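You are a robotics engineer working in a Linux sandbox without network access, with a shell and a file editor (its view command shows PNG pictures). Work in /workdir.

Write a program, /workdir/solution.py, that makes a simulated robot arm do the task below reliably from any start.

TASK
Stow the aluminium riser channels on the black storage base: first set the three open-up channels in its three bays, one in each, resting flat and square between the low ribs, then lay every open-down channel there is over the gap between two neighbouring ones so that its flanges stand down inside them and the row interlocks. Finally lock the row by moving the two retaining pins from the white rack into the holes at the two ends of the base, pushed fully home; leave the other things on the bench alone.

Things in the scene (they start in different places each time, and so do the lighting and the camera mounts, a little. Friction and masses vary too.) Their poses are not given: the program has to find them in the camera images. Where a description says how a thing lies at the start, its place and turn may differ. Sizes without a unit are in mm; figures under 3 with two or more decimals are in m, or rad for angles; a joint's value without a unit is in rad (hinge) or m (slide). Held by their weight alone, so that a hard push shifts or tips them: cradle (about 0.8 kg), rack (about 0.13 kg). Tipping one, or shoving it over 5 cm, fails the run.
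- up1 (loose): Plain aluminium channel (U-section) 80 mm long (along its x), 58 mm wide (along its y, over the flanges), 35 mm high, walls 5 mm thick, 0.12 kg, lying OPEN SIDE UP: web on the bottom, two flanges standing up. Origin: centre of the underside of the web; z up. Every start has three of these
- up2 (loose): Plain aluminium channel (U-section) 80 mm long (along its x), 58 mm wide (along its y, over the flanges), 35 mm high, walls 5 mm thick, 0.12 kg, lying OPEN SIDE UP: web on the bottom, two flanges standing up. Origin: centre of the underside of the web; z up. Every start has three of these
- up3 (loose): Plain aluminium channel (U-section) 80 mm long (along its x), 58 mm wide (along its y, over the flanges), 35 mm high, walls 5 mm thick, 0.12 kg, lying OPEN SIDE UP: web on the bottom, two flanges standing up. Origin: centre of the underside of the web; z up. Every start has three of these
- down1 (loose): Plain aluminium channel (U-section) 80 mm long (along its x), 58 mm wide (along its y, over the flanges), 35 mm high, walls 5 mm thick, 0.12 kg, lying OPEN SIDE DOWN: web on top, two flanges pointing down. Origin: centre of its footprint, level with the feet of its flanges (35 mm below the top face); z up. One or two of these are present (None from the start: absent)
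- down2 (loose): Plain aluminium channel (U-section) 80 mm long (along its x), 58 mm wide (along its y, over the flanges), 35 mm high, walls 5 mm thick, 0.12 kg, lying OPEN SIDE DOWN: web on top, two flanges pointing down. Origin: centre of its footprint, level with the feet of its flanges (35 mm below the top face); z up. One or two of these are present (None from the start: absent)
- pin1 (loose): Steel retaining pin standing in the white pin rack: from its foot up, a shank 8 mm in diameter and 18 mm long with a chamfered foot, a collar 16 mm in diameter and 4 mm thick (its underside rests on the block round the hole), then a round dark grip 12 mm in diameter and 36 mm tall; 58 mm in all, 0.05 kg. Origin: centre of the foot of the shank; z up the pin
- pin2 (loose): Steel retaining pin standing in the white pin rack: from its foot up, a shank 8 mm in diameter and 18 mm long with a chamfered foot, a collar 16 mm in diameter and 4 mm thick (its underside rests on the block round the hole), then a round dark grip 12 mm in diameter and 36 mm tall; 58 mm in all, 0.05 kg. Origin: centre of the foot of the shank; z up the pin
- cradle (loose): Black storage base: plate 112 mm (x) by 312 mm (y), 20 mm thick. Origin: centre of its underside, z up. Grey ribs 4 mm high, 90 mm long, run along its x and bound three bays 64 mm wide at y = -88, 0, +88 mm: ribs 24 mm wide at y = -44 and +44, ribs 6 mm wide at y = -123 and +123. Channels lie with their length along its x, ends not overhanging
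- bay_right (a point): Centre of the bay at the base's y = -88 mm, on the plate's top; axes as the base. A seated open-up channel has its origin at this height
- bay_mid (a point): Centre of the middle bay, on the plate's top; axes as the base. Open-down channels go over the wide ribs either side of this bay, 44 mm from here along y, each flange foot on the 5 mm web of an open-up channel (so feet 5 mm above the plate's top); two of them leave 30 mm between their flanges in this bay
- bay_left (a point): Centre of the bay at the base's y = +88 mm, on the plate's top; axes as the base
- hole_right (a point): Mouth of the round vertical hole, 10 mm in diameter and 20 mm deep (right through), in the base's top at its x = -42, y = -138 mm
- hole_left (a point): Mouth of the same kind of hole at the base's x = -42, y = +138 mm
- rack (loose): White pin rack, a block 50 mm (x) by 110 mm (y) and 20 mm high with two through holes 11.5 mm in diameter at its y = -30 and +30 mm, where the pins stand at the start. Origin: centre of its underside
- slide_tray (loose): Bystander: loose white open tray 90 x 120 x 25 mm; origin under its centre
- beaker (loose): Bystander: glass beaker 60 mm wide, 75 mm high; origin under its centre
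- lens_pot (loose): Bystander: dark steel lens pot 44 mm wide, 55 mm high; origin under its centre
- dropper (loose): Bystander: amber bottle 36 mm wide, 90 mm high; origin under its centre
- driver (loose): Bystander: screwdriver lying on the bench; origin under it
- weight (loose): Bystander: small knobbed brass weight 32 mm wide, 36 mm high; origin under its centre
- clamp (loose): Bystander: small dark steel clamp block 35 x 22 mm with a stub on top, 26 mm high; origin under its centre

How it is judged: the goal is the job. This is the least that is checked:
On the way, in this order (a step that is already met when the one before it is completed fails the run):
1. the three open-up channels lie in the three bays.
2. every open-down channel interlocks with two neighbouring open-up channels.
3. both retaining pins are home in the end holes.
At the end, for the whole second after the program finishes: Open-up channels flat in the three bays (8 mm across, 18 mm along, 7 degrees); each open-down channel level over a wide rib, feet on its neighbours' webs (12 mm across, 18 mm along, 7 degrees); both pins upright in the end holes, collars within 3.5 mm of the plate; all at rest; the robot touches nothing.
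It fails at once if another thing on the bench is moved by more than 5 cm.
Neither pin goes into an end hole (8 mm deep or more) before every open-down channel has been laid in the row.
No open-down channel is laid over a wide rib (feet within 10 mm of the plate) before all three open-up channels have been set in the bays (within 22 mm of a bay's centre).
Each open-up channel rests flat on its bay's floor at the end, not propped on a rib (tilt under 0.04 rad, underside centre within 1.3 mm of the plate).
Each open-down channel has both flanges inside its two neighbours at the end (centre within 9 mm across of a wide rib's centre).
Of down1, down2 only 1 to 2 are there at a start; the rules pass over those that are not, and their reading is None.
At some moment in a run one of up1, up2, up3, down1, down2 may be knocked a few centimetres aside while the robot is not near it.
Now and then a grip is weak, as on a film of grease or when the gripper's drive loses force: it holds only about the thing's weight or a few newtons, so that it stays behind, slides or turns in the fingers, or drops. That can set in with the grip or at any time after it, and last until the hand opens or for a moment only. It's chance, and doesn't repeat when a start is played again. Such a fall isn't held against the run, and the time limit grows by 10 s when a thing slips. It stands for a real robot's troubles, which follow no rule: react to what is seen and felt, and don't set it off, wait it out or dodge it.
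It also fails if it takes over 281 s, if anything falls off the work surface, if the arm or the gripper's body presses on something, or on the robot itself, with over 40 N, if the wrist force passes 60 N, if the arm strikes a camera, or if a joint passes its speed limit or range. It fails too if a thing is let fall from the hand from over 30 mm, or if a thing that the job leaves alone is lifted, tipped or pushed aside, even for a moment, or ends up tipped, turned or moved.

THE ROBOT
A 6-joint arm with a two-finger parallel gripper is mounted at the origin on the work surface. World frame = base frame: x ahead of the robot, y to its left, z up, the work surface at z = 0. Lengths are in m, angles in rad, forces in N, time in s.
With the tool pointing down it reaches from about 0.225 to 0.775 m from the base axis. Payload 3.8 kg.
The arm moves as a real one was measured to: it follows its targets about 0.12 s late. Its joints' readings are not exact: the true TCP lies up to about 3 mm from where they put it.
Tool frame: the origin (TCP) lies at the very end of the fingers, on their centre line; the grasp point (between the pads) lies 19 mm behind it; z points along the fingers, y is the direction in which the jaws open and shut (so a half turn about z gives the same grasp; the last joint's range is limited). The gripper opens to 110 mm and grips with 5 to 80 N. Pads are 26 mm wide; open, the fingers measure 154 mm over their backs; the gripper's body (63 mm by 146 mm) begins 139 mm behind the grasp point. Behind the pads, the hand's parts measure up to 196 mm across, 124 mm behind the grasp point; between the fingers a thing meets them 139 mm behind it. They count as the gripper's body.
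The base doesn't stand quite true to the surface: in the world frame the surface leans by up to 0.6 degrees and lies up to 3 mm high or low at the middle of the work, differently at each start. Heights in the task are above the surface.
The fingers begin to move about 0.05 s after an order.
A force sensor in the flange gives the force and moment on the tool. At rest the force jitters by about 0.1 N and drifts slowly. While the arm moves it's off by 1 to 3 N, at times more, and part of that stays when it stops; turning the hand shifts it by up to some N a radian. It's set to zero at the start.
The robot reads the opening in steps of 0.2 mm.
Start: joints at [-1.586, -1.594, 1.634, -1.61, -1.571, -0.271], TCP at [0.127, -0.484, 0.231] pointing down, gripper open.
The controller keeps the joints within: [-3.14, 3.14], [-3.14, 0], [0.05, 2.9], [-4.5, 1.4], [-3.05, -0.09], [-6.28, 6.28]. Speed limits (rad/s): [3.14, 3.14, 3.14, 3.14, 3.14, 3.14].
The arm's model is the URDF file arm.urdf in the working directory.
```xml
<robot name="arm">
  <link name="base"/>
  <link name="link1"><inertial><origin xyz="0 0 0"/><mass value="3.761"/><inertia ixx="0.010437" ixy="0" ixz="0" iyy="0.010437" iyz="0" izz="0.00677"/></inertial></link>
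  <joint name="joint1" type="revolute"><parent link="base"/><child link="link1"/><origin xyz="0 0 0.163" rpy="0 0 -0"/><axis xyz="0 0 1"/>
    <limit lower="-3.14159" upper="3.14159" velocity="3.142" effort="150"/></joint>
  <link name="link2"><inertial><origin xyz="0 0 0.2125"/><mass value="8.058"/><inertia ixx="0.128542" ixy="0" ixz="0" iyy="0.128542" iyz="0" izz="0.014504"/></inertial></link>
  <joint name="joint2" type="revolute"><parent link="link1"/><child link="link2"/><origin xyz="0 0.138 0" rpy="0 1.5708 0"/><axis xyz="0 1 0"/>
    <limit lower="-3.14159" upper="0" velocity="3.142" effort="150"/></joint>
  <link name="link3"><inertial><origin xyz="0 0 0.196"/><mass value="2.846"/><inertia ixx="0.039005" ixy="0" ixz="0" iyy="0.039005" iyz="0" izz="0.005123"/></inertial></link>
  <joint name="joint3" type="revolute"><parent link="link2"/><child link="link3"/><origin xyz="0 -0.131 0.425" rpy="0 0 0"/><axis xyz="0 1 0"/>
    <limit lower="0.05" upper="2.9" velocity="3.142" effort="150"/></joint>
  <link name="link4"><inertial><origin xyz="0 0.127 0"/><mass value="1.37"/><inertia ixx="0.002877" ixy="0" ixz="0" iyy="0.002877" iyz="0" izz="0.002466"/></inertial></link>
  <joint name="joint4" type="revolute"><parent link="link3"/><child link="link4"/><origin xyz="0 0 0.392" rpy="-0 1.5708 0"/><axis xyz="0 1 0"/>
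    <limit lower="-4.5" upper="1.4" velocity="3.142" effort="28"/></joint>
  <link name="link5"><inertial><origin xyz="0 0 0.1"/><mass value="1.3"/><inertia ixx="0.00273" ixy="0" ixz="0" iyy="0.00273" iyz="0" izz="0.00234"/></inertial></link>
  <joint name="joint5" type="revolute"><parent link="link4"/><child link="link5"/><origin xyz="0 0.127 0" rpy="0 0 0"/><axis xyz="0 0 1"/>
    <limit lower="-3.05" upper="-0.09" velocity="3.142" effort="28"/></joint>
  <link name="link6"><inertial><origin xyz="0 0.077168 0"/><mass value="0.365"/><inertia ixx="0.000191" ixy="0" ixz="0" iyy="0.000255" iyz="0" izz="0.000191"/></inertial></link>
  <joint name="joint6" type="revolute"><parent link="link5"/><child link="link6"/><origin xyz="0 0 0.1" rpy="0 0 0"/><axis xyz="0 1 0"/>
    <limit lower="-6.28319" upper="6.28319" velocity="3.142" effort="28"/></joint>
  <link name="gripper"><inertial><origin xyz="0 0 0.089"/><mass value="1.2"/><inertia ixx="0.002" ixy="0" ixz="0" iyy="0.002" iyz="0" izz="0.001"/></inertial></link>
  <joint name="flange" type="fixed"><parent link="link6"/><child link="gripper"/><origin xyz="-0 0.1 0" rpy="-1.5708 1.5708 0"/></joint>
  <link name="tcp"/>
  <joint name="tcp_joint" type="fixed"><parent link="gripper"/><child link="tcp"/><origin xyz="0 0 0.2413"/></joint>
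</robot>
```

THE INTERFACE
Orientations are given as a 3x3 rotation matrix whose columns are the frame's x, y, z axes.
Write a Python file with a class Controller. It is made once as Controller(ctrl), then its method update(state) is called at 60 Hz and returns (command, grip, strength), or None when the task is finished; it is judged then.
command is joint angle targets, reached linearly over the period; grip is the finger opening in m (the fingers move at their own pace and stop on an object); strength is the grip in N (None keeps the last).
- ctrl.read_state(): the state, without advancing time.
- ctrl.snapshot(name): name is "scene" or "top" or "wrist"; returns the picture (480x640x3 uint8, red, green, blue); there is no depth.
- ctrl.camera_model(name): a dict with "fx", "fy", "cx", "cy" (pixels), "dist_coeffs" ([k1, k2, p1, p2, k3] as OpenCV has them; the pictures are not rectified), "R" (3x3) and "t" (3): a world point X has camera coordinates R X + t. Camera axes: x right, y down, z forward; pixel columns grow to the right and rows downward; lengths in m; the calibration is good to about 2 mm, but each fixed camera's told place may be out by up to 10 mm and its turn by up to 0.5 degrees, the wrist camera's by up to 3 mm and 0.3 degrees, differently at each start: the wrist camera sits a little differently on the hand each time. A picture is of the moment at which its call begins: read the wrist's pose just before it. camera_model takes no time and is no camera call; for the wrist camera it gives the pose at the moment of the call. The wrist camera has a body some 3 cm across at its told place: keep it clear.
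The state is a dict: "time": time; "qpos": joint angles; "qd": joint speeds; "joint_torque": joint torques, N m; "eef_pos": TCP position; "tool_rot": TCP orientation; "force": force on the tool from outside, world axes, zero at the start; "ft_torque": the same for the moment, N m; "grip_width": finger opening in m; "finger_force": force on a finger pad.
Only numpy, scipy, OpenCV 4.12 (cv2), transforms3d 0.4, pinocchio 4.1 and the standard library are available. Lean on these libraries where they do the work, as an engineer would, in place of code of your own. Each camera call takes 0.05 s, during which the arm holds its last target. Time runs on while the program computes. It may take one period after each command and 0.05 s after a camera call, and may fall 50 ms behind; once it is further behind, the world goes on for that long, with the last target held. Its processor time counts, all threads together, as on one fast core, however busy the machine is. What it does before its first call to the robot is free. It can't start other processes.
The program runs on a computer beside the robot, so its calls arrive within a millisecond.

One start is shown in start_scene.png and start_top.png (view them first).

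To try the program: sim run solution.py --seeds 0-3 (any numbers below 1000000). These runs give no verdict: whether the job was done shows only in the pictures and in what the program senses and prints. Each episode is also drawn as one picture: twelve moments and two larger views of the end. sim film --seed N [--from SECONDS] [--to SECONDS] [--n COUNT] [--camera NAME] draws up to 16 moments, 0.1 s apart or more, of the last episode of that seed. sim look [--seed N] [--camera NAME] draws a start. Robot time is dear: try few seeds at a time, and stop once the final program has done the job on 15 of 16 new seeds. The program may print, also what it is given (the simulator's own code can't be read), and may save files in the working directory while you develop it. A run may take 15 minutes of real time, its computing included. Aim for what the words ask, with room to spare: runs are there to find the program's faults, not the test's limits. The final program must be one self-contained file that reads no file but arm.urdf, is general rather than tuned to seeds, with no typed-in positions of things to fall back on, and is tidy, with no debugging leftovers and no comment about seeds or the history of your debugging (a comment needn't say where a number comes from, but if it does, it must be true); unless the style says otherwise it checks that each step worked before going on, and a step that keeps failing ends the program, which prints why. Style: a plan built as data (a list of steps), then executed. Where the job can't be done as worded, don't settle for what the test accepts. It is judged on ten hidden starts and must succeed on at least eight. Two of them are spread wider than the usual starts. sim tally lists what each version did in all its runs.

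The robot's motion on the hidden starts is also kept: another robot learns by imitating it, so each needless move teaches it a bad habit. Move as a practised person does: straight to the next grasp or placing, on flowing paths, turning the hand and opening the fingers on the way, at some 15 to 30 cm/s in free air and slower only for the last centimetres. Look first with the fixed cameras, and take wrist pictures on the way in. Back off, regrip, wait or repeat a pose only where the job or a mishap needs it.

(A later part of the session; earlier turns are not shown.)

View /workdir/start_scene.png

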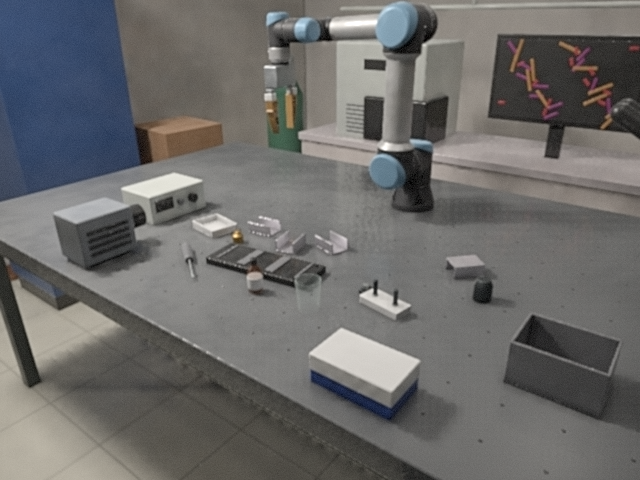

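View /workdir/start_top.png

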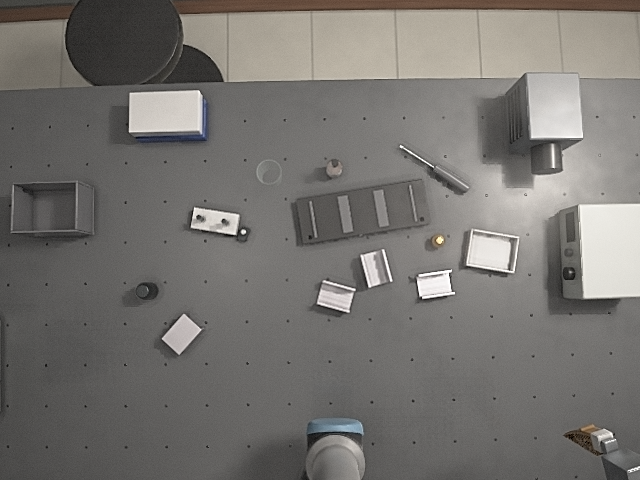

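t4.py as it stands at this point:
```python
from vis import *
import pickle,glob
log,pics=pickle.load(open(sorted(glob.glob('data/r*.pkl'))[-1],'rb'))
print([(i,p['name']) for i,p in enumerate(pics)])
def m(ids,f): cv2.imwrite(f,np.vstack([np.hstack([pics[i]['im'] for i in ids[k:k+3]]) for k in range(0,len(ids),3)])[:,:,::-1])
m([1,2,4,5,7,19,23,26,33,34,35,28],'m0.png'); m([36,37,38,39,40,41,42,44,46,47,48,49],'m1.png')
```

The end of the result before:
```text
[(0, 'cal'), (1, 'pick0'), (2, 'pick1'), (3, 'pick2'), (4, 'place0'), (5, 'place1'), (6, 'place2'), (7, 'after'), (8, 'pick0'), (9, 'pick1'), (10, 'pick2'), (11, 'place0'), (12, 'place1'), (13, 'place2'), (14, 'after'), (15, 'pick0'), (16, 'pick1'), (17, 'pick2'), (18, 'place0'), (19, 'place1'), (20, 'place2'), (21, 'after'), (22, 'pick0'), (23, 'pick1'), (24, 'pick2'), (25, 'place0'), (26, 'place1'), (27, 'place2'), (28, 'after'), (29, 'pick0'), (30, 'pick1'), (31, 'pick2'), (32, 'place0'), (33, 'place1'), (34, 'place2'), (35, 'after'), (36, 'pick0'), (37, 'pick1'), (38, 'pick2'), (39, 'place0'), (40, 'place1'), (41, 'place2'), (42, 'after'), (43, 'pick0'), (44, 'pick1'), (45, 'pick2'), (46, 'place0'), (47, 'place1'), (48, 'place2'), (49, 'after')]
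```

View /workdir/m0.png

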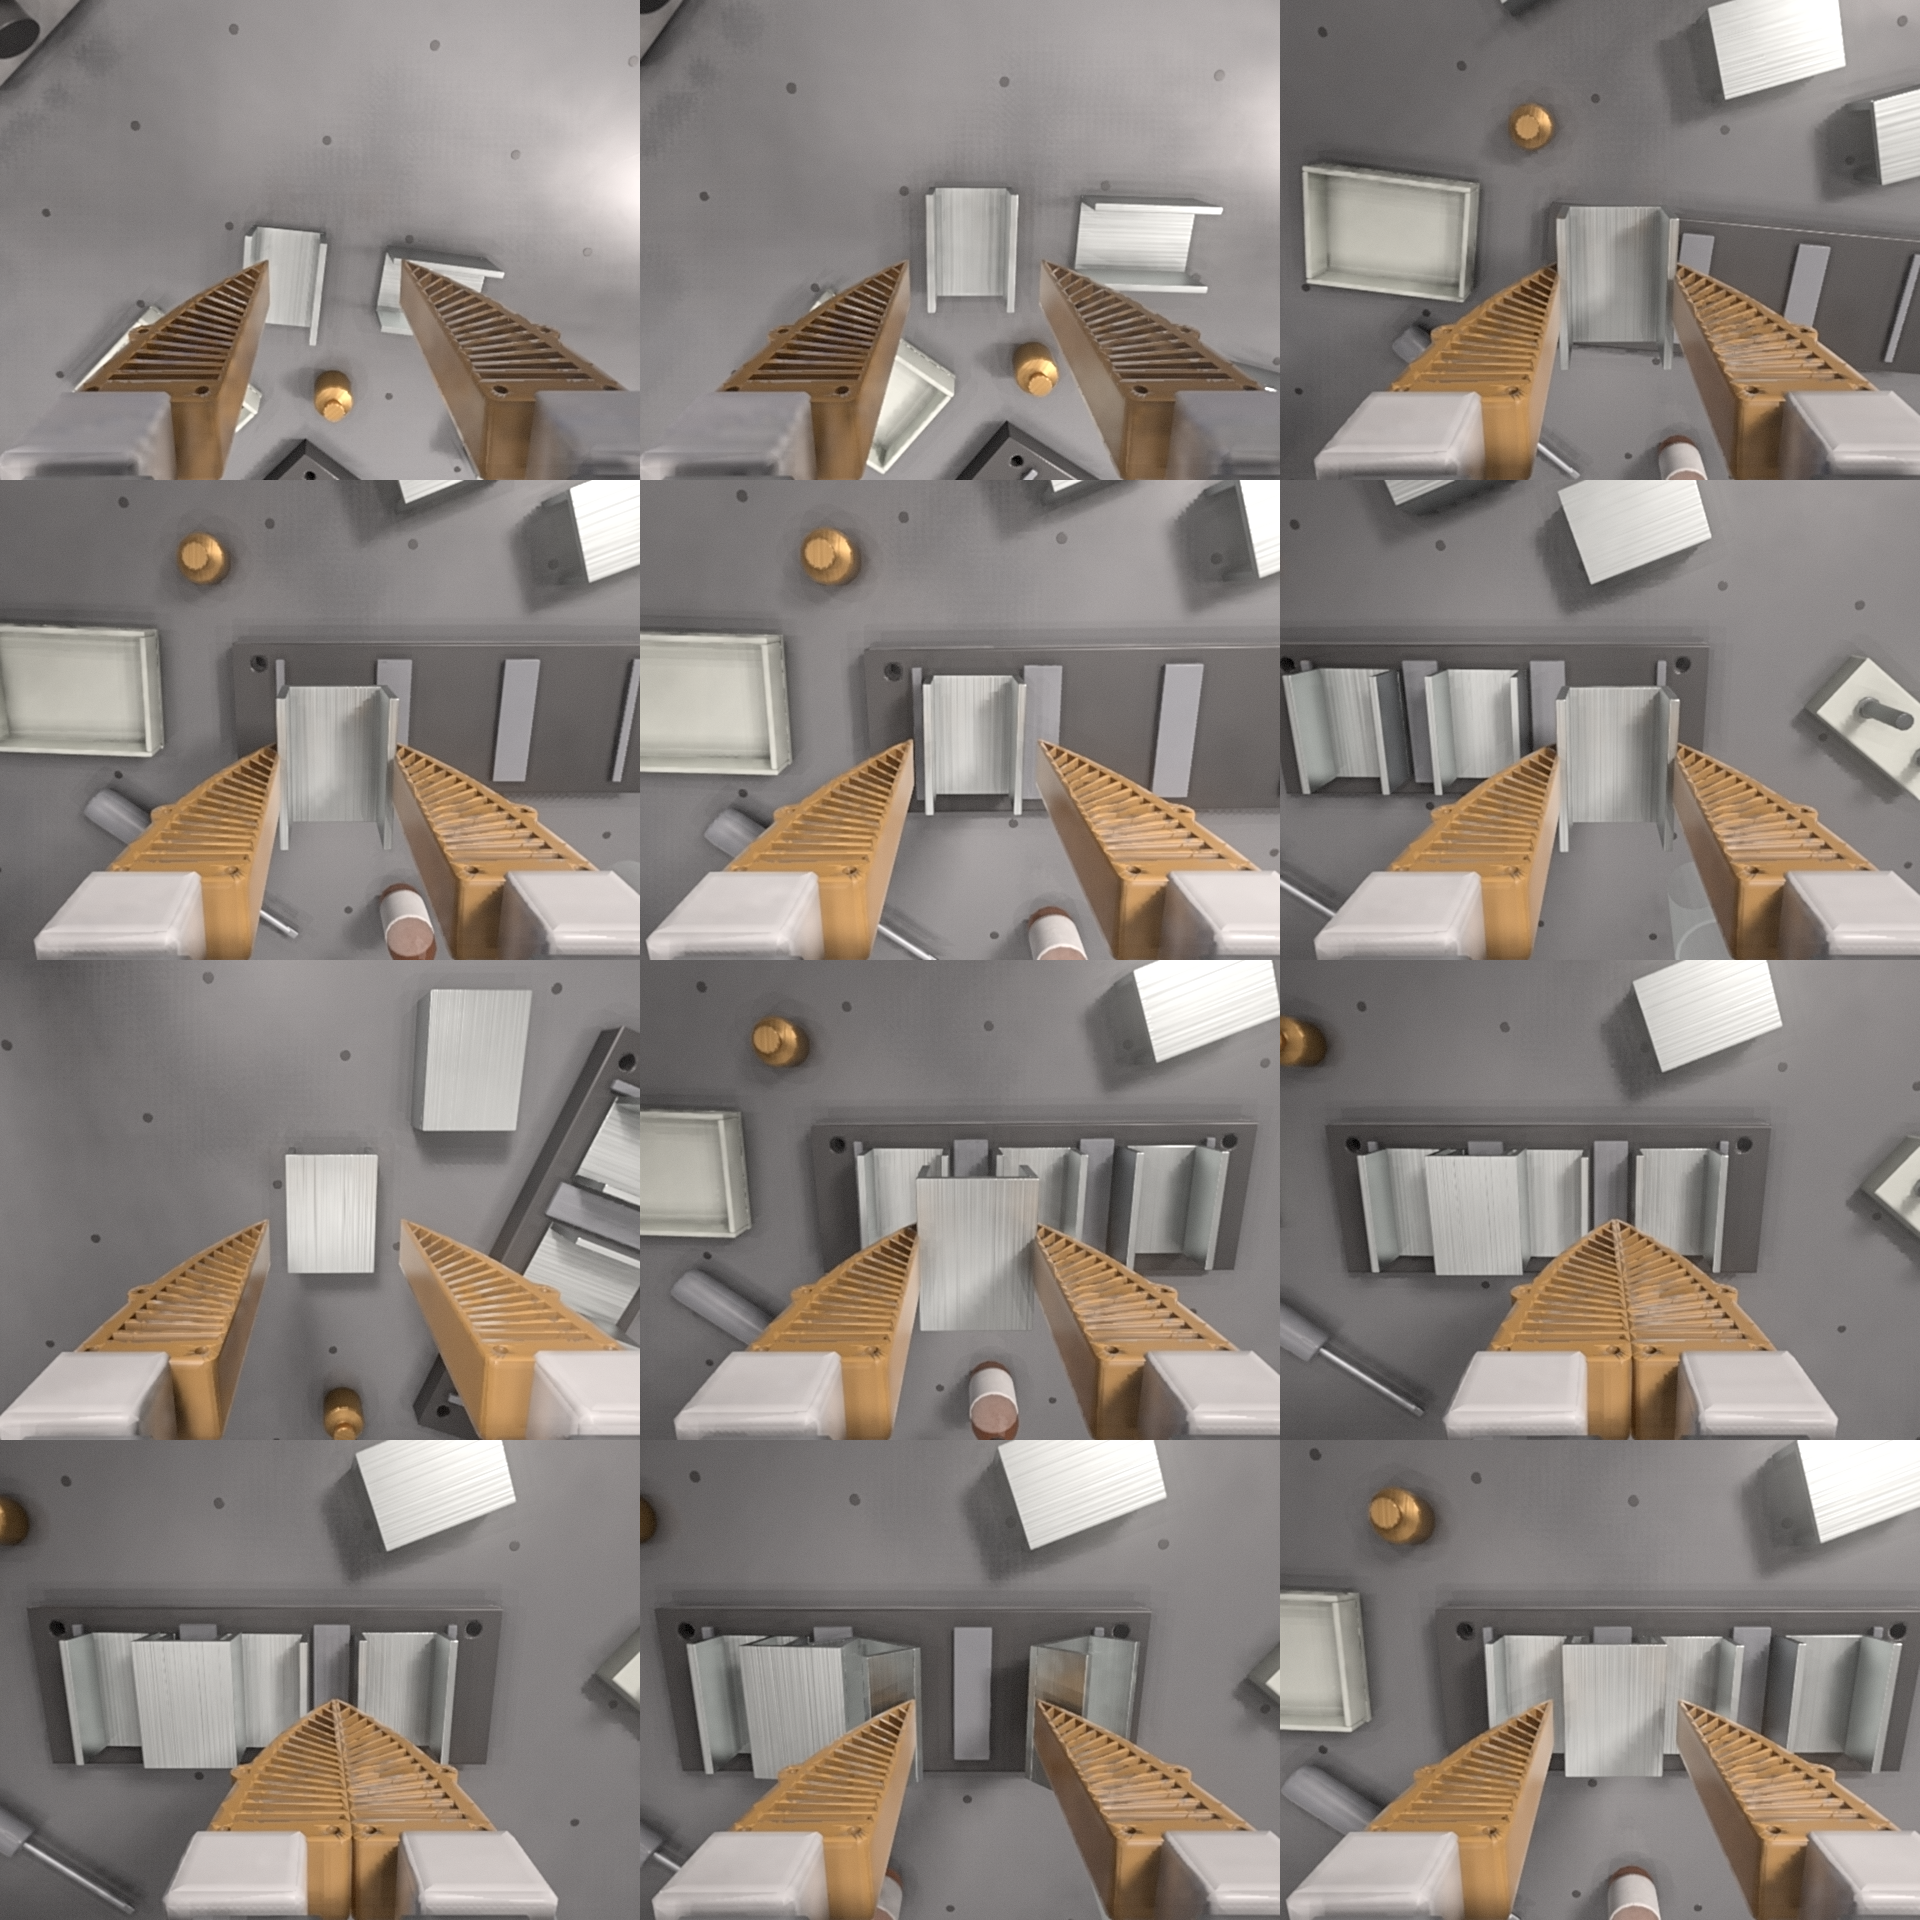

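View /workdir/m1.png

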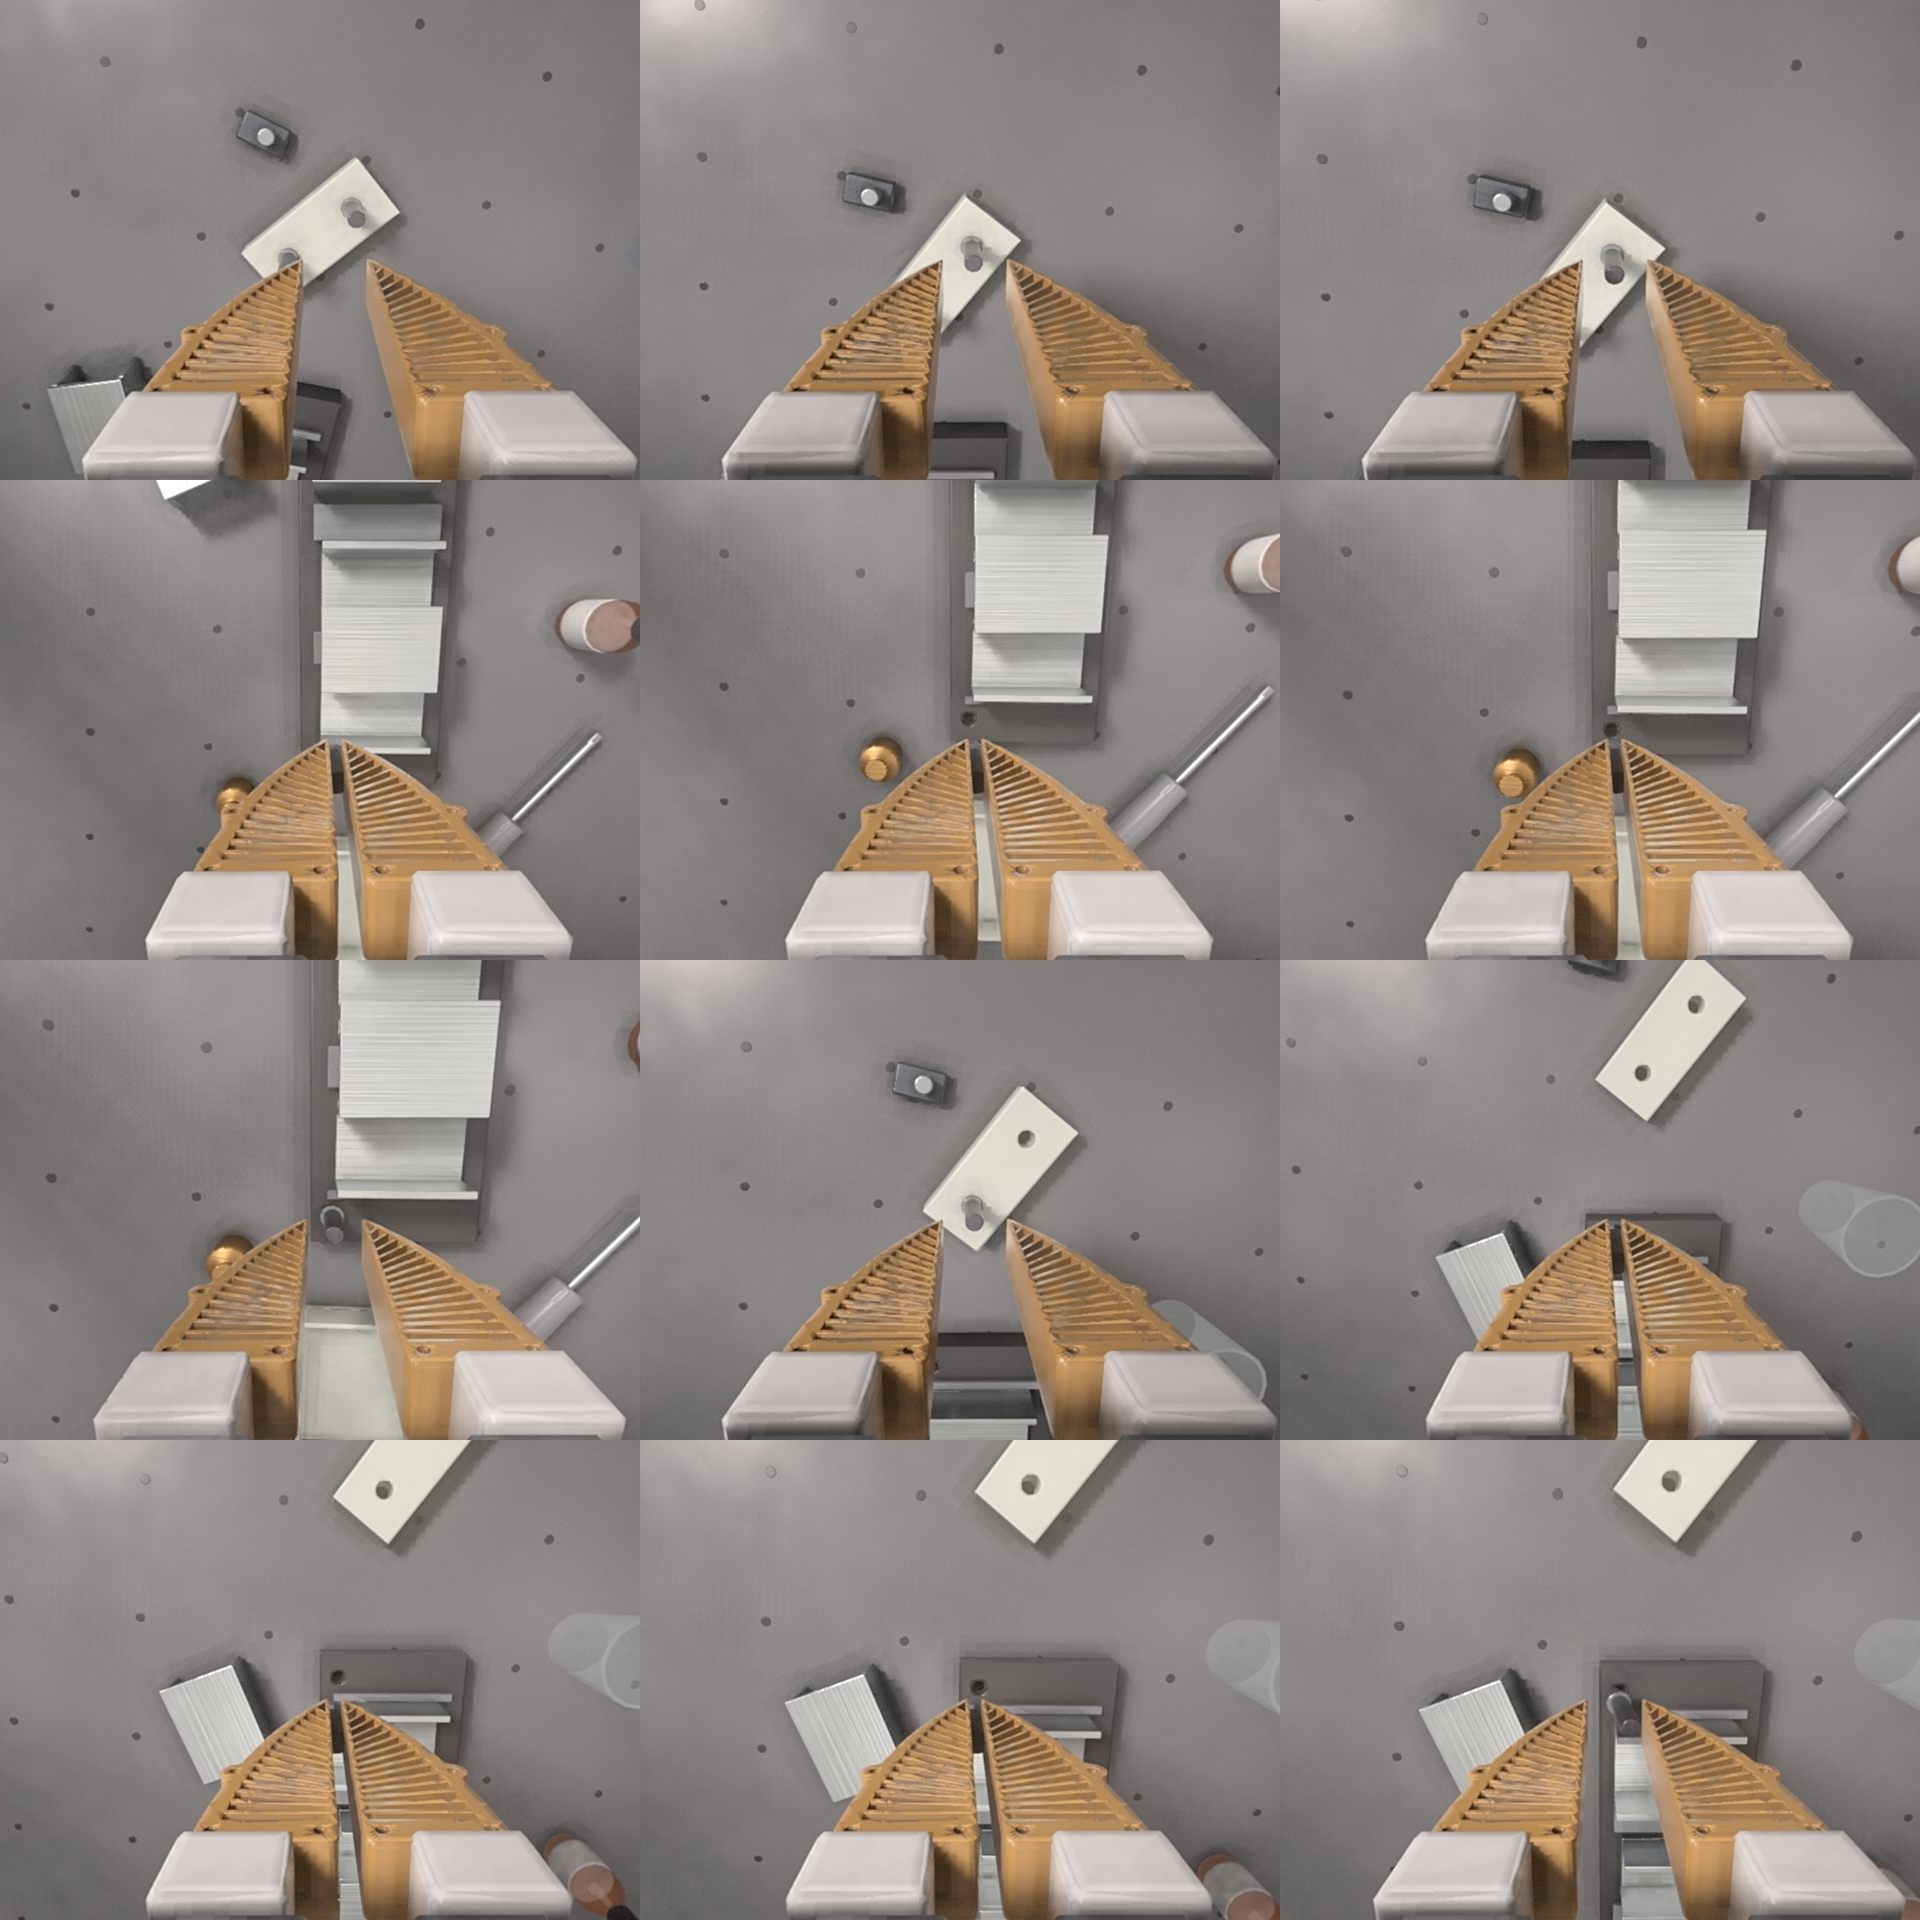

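```bash
cd /workdir; cat > plot.py <<'E'
import cv2,numpy as np
def plot(t,series,f,W=1900,H=200):
    ims=[]
    for name,Y in series:
        Y=np.array(Y,float).reshape(len(t),-1);im=np.full((H,W,3),255,np.uint8);lo,hi=Y.min(),Y.max()+1e-9
        x=(t-t[0])/(t[-1]-t[0])*(W-1)
        for s in range(int(t[0])+1,int(t[-1])+1):
            u=int((s-t[0])/(t[-1]-t[0])*W);cv2.line(im,(u,0),(u,H),(225,)*3)
            if t[-1]-t[0]<30 or s%5==0: cv2.putText(im,str(s),(u,H-3),0,.4,(0,0,0))
        for y,c in zip(Y.T,[(0,0,255),(0,160,0),(255,0,0),(0,0,0)]):
            cv2.polylines(im,[np.c_[x,(hi-y)/(hi-lo)*(H-10)+5].astype(np.int32)],False,c)
        cv2.putText(im,'%s [%.3f, %.3f]'%(name,lo,hi),(5,15),0,.5,(0,0,0));cv2.line(im,(0,0),(W,0),(0,0,0));ims.append(im)
    cv2.imwrite(f,np.vstack(ims))
E
cat > t4.py <<'E'
from plot import *
import pickle,glob
np.set_printoptions(precision=2,suppress=True,linewidth=170)
log,pics=pickle.load(open(sorted(glob.glob('data/r*.pkl'))[-1],'rb'))
g=lambda k:np.array([l[0][k] for l in log]);t=g('time');P=g('eef_pos');C=np.array([l[1][:3] for l in log])
v=np.r_[0,np.linalg.norm(np.diff(P,axis=0),axis=1)/np.diff(t)]
S=[('speed',v),('z',np.c_[P[:,2],C[:,2]]),('err',P-C),('F',np.clip(g('force'),-15,15)),('grip',np.c_[g('grip_width'),[l[2] for l in log]]),('ff',g('finger_force'))]
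plot(t,S,'m0.png');k=t<12;plot(t[k],[(n,y[k]) for n,y in S],'m1.png')
for i,l in enumerate(log):
    if (10<t[i]<11.2 and l[3] in('creep','stop','open') and i%2==0) or (44.5<t[i]<48 and i%5==0): print('%.2f'%t[i],l[3],(P[i]-C[i])*1e3,'%.1f'%(P[i,2]*1e3),l[0]['force'],'%.1f %.1f'%(l[0]['grip_width']*1e3,l[0]['finger_force']))
E
python3 t4.py
```

View /workdir/m0.png

View /workdir/m1.png

```text
44.56 carry [-0.03  0.03 -3.28] 9.3 [-7.48  8.02 -0.02] 57.4 7.2
44.64 carry [ -0.23   0.04 -12.78] 11.1 [-7.4   8.68 -1.72] 57.4 7.2
44.73 carry [ -0.44   0.08 -24.15] 18.4 [-8.29  8.58 -3.11] 57.2 7.2
44.81 carry [ -0.28   0.05 -30.49] 32.9 [-5.17  8.26 -1.51] 55.7 7.2
44.89 carry [ -0.14   0.05 -32.14] 51.9 [-7.31  7.83 -0.33] 13.2 0.0
44.98 carry [ -2.11   0.62 -28.63] 72.2 [-8.15  7.12 -1.85] 2.2 0.0
45.06 carry [ -6.78   1.91 -18.64] 90.7 [-8.46  7.88  1.26] 0.4 0.0
45.14 carry [-12.74   3.57  -7.53] 103.5 [-9.14  9.14  2.59] 0.4 0.0
45.23 carry [-17.72   4.91  -1.86] 109.1 [-9.3   6.8   0.16] 0.4 0.0
45.31 carry [-20.12   5.54  -0.22] 110.8 [-8.02  7.92 -0.97] 0.4 0.0
45.39 carry [-20.87   5.76   0.11] 111.1 [-9.68  6.92  1.28] 0.4 0.0
45.48 carry [-21.08   5.77   0.15] 111.1 [-9.33  6.04  2.84] 0.4 0.0
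45.56 carry [-21.14   5.84   0.13] 111.1 [-8.65  4.32  1.06] 0.4 0.0
45.64 carry [-21.13   5.79   0.14] 111.1 [-7.93  3.76 -0.52] 0.4 0.0
45.73 carry [-21.1    5.79   0.14] 111.1 [-9.77  2.53 -1.17] 0.4 0.0
45.81 carry [-19.96   5.5    0.17] 111.2 [-9.89  2.63  0.09] 0.4 0.0
45.94 carry [-9.86  2.65  0.06] 111.1 [-6.23  1.61  0.85] 0.4 0.0
46.02 carry [-8.36  2.05 -0.12] 110.9 [-8.55  2.14 -0.2 ] 0.4 0.0
46.11 carry [-4.76  0.67  0.  ] 111.0 [-7.34  3.07 -0.22] 0.4 0.0
46.19 carry [-2.05 -0.14  1.29] 110.9 [-8.29  1.38 -0.32] 0.4 0.0
46.27 carry [-0.71 -0.24  5.07] 110.2 [-8.49  1.43  1.  ] 0.4 0.0
46.36 carry [-0.1  -0.1   9.63] 107.3 [-8.15  1.96  0.61] 0.4 0.0
46.44 carry [ 0.13 -0.1  11.98] 101.6 [-9.24  2.88  0.87] 0.4 0.0
46.58 carry [-0.12  0.01  7.57] 91.3 [-9.23  1.02  0.52] 0.4 0.0
46.66 carry [-0.06  0.09  5.32] 86.6 [-8.96  2.12  0.03] 0.4 0.0
46.74 carry [-0.11  0.08  2.  ] 83.0 [-8.15  0.9   0.09] 0.4 0.0
46.83 carry [-0.18  0.04  0.41] 81.4 [-8.06  1.94  0.28] 0.4 0.0
46.91 carry [-0.06  0.03  0.08] 81.1 [-8.31  1.68  0.45] 0.4 0.0
46.99 carry [0.   0.03 0.01] 81.0 [-7.98  1.71  0.53] 0.4 0.0
47.08 carry [-0.01 -0.01 -0.02] 81.0 [-8.19  2.04  0.55] 0.4 0.0
47.16 carry [-0.01  0.05  0.  ] 81.0 [-8.13  1.73  0.56] 0.4 0.0
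47.24 carry [-0.01  0.   -0.01] 81.0 [-8.08  1.75  0.72] 0.4 0.0
47.33 lower [-0.02 -0.   -0.02] 81.0 [-8.23  1.66  0.69] 0.4 0.0
47.46 lower [0.02 0.01 1.2 ] 81.0 [-8.    1.68  1.14] 0.4 0.0
47.54 lower [0.17 0.04 5.55] 80.3 [-7.72  1.78  1.6 ] 0.4 0.0
47.62 lower [ 0.24  0.07 10.35] 77.2 [-8.58  1.49  1.48] 0.4 0.0
47.71 lower [ 0.26  0.02 12.49] 71.0 [-8.38  2.29  0.61] 0.4 0.0
47.79 lower [ 0.11 -0.02 12.91] 63.1 [-8.15  2.88  1.02] 0.4 0.0
47.88 lower [ 0.06  0.   11.21] 54.9 [-8.14  2.56  0.77] 0.4 0.0
47.96 lower [-0.1   0.01  6.38] 47.6 [-7.59  1.73  0.06] 0.4 0.0
```

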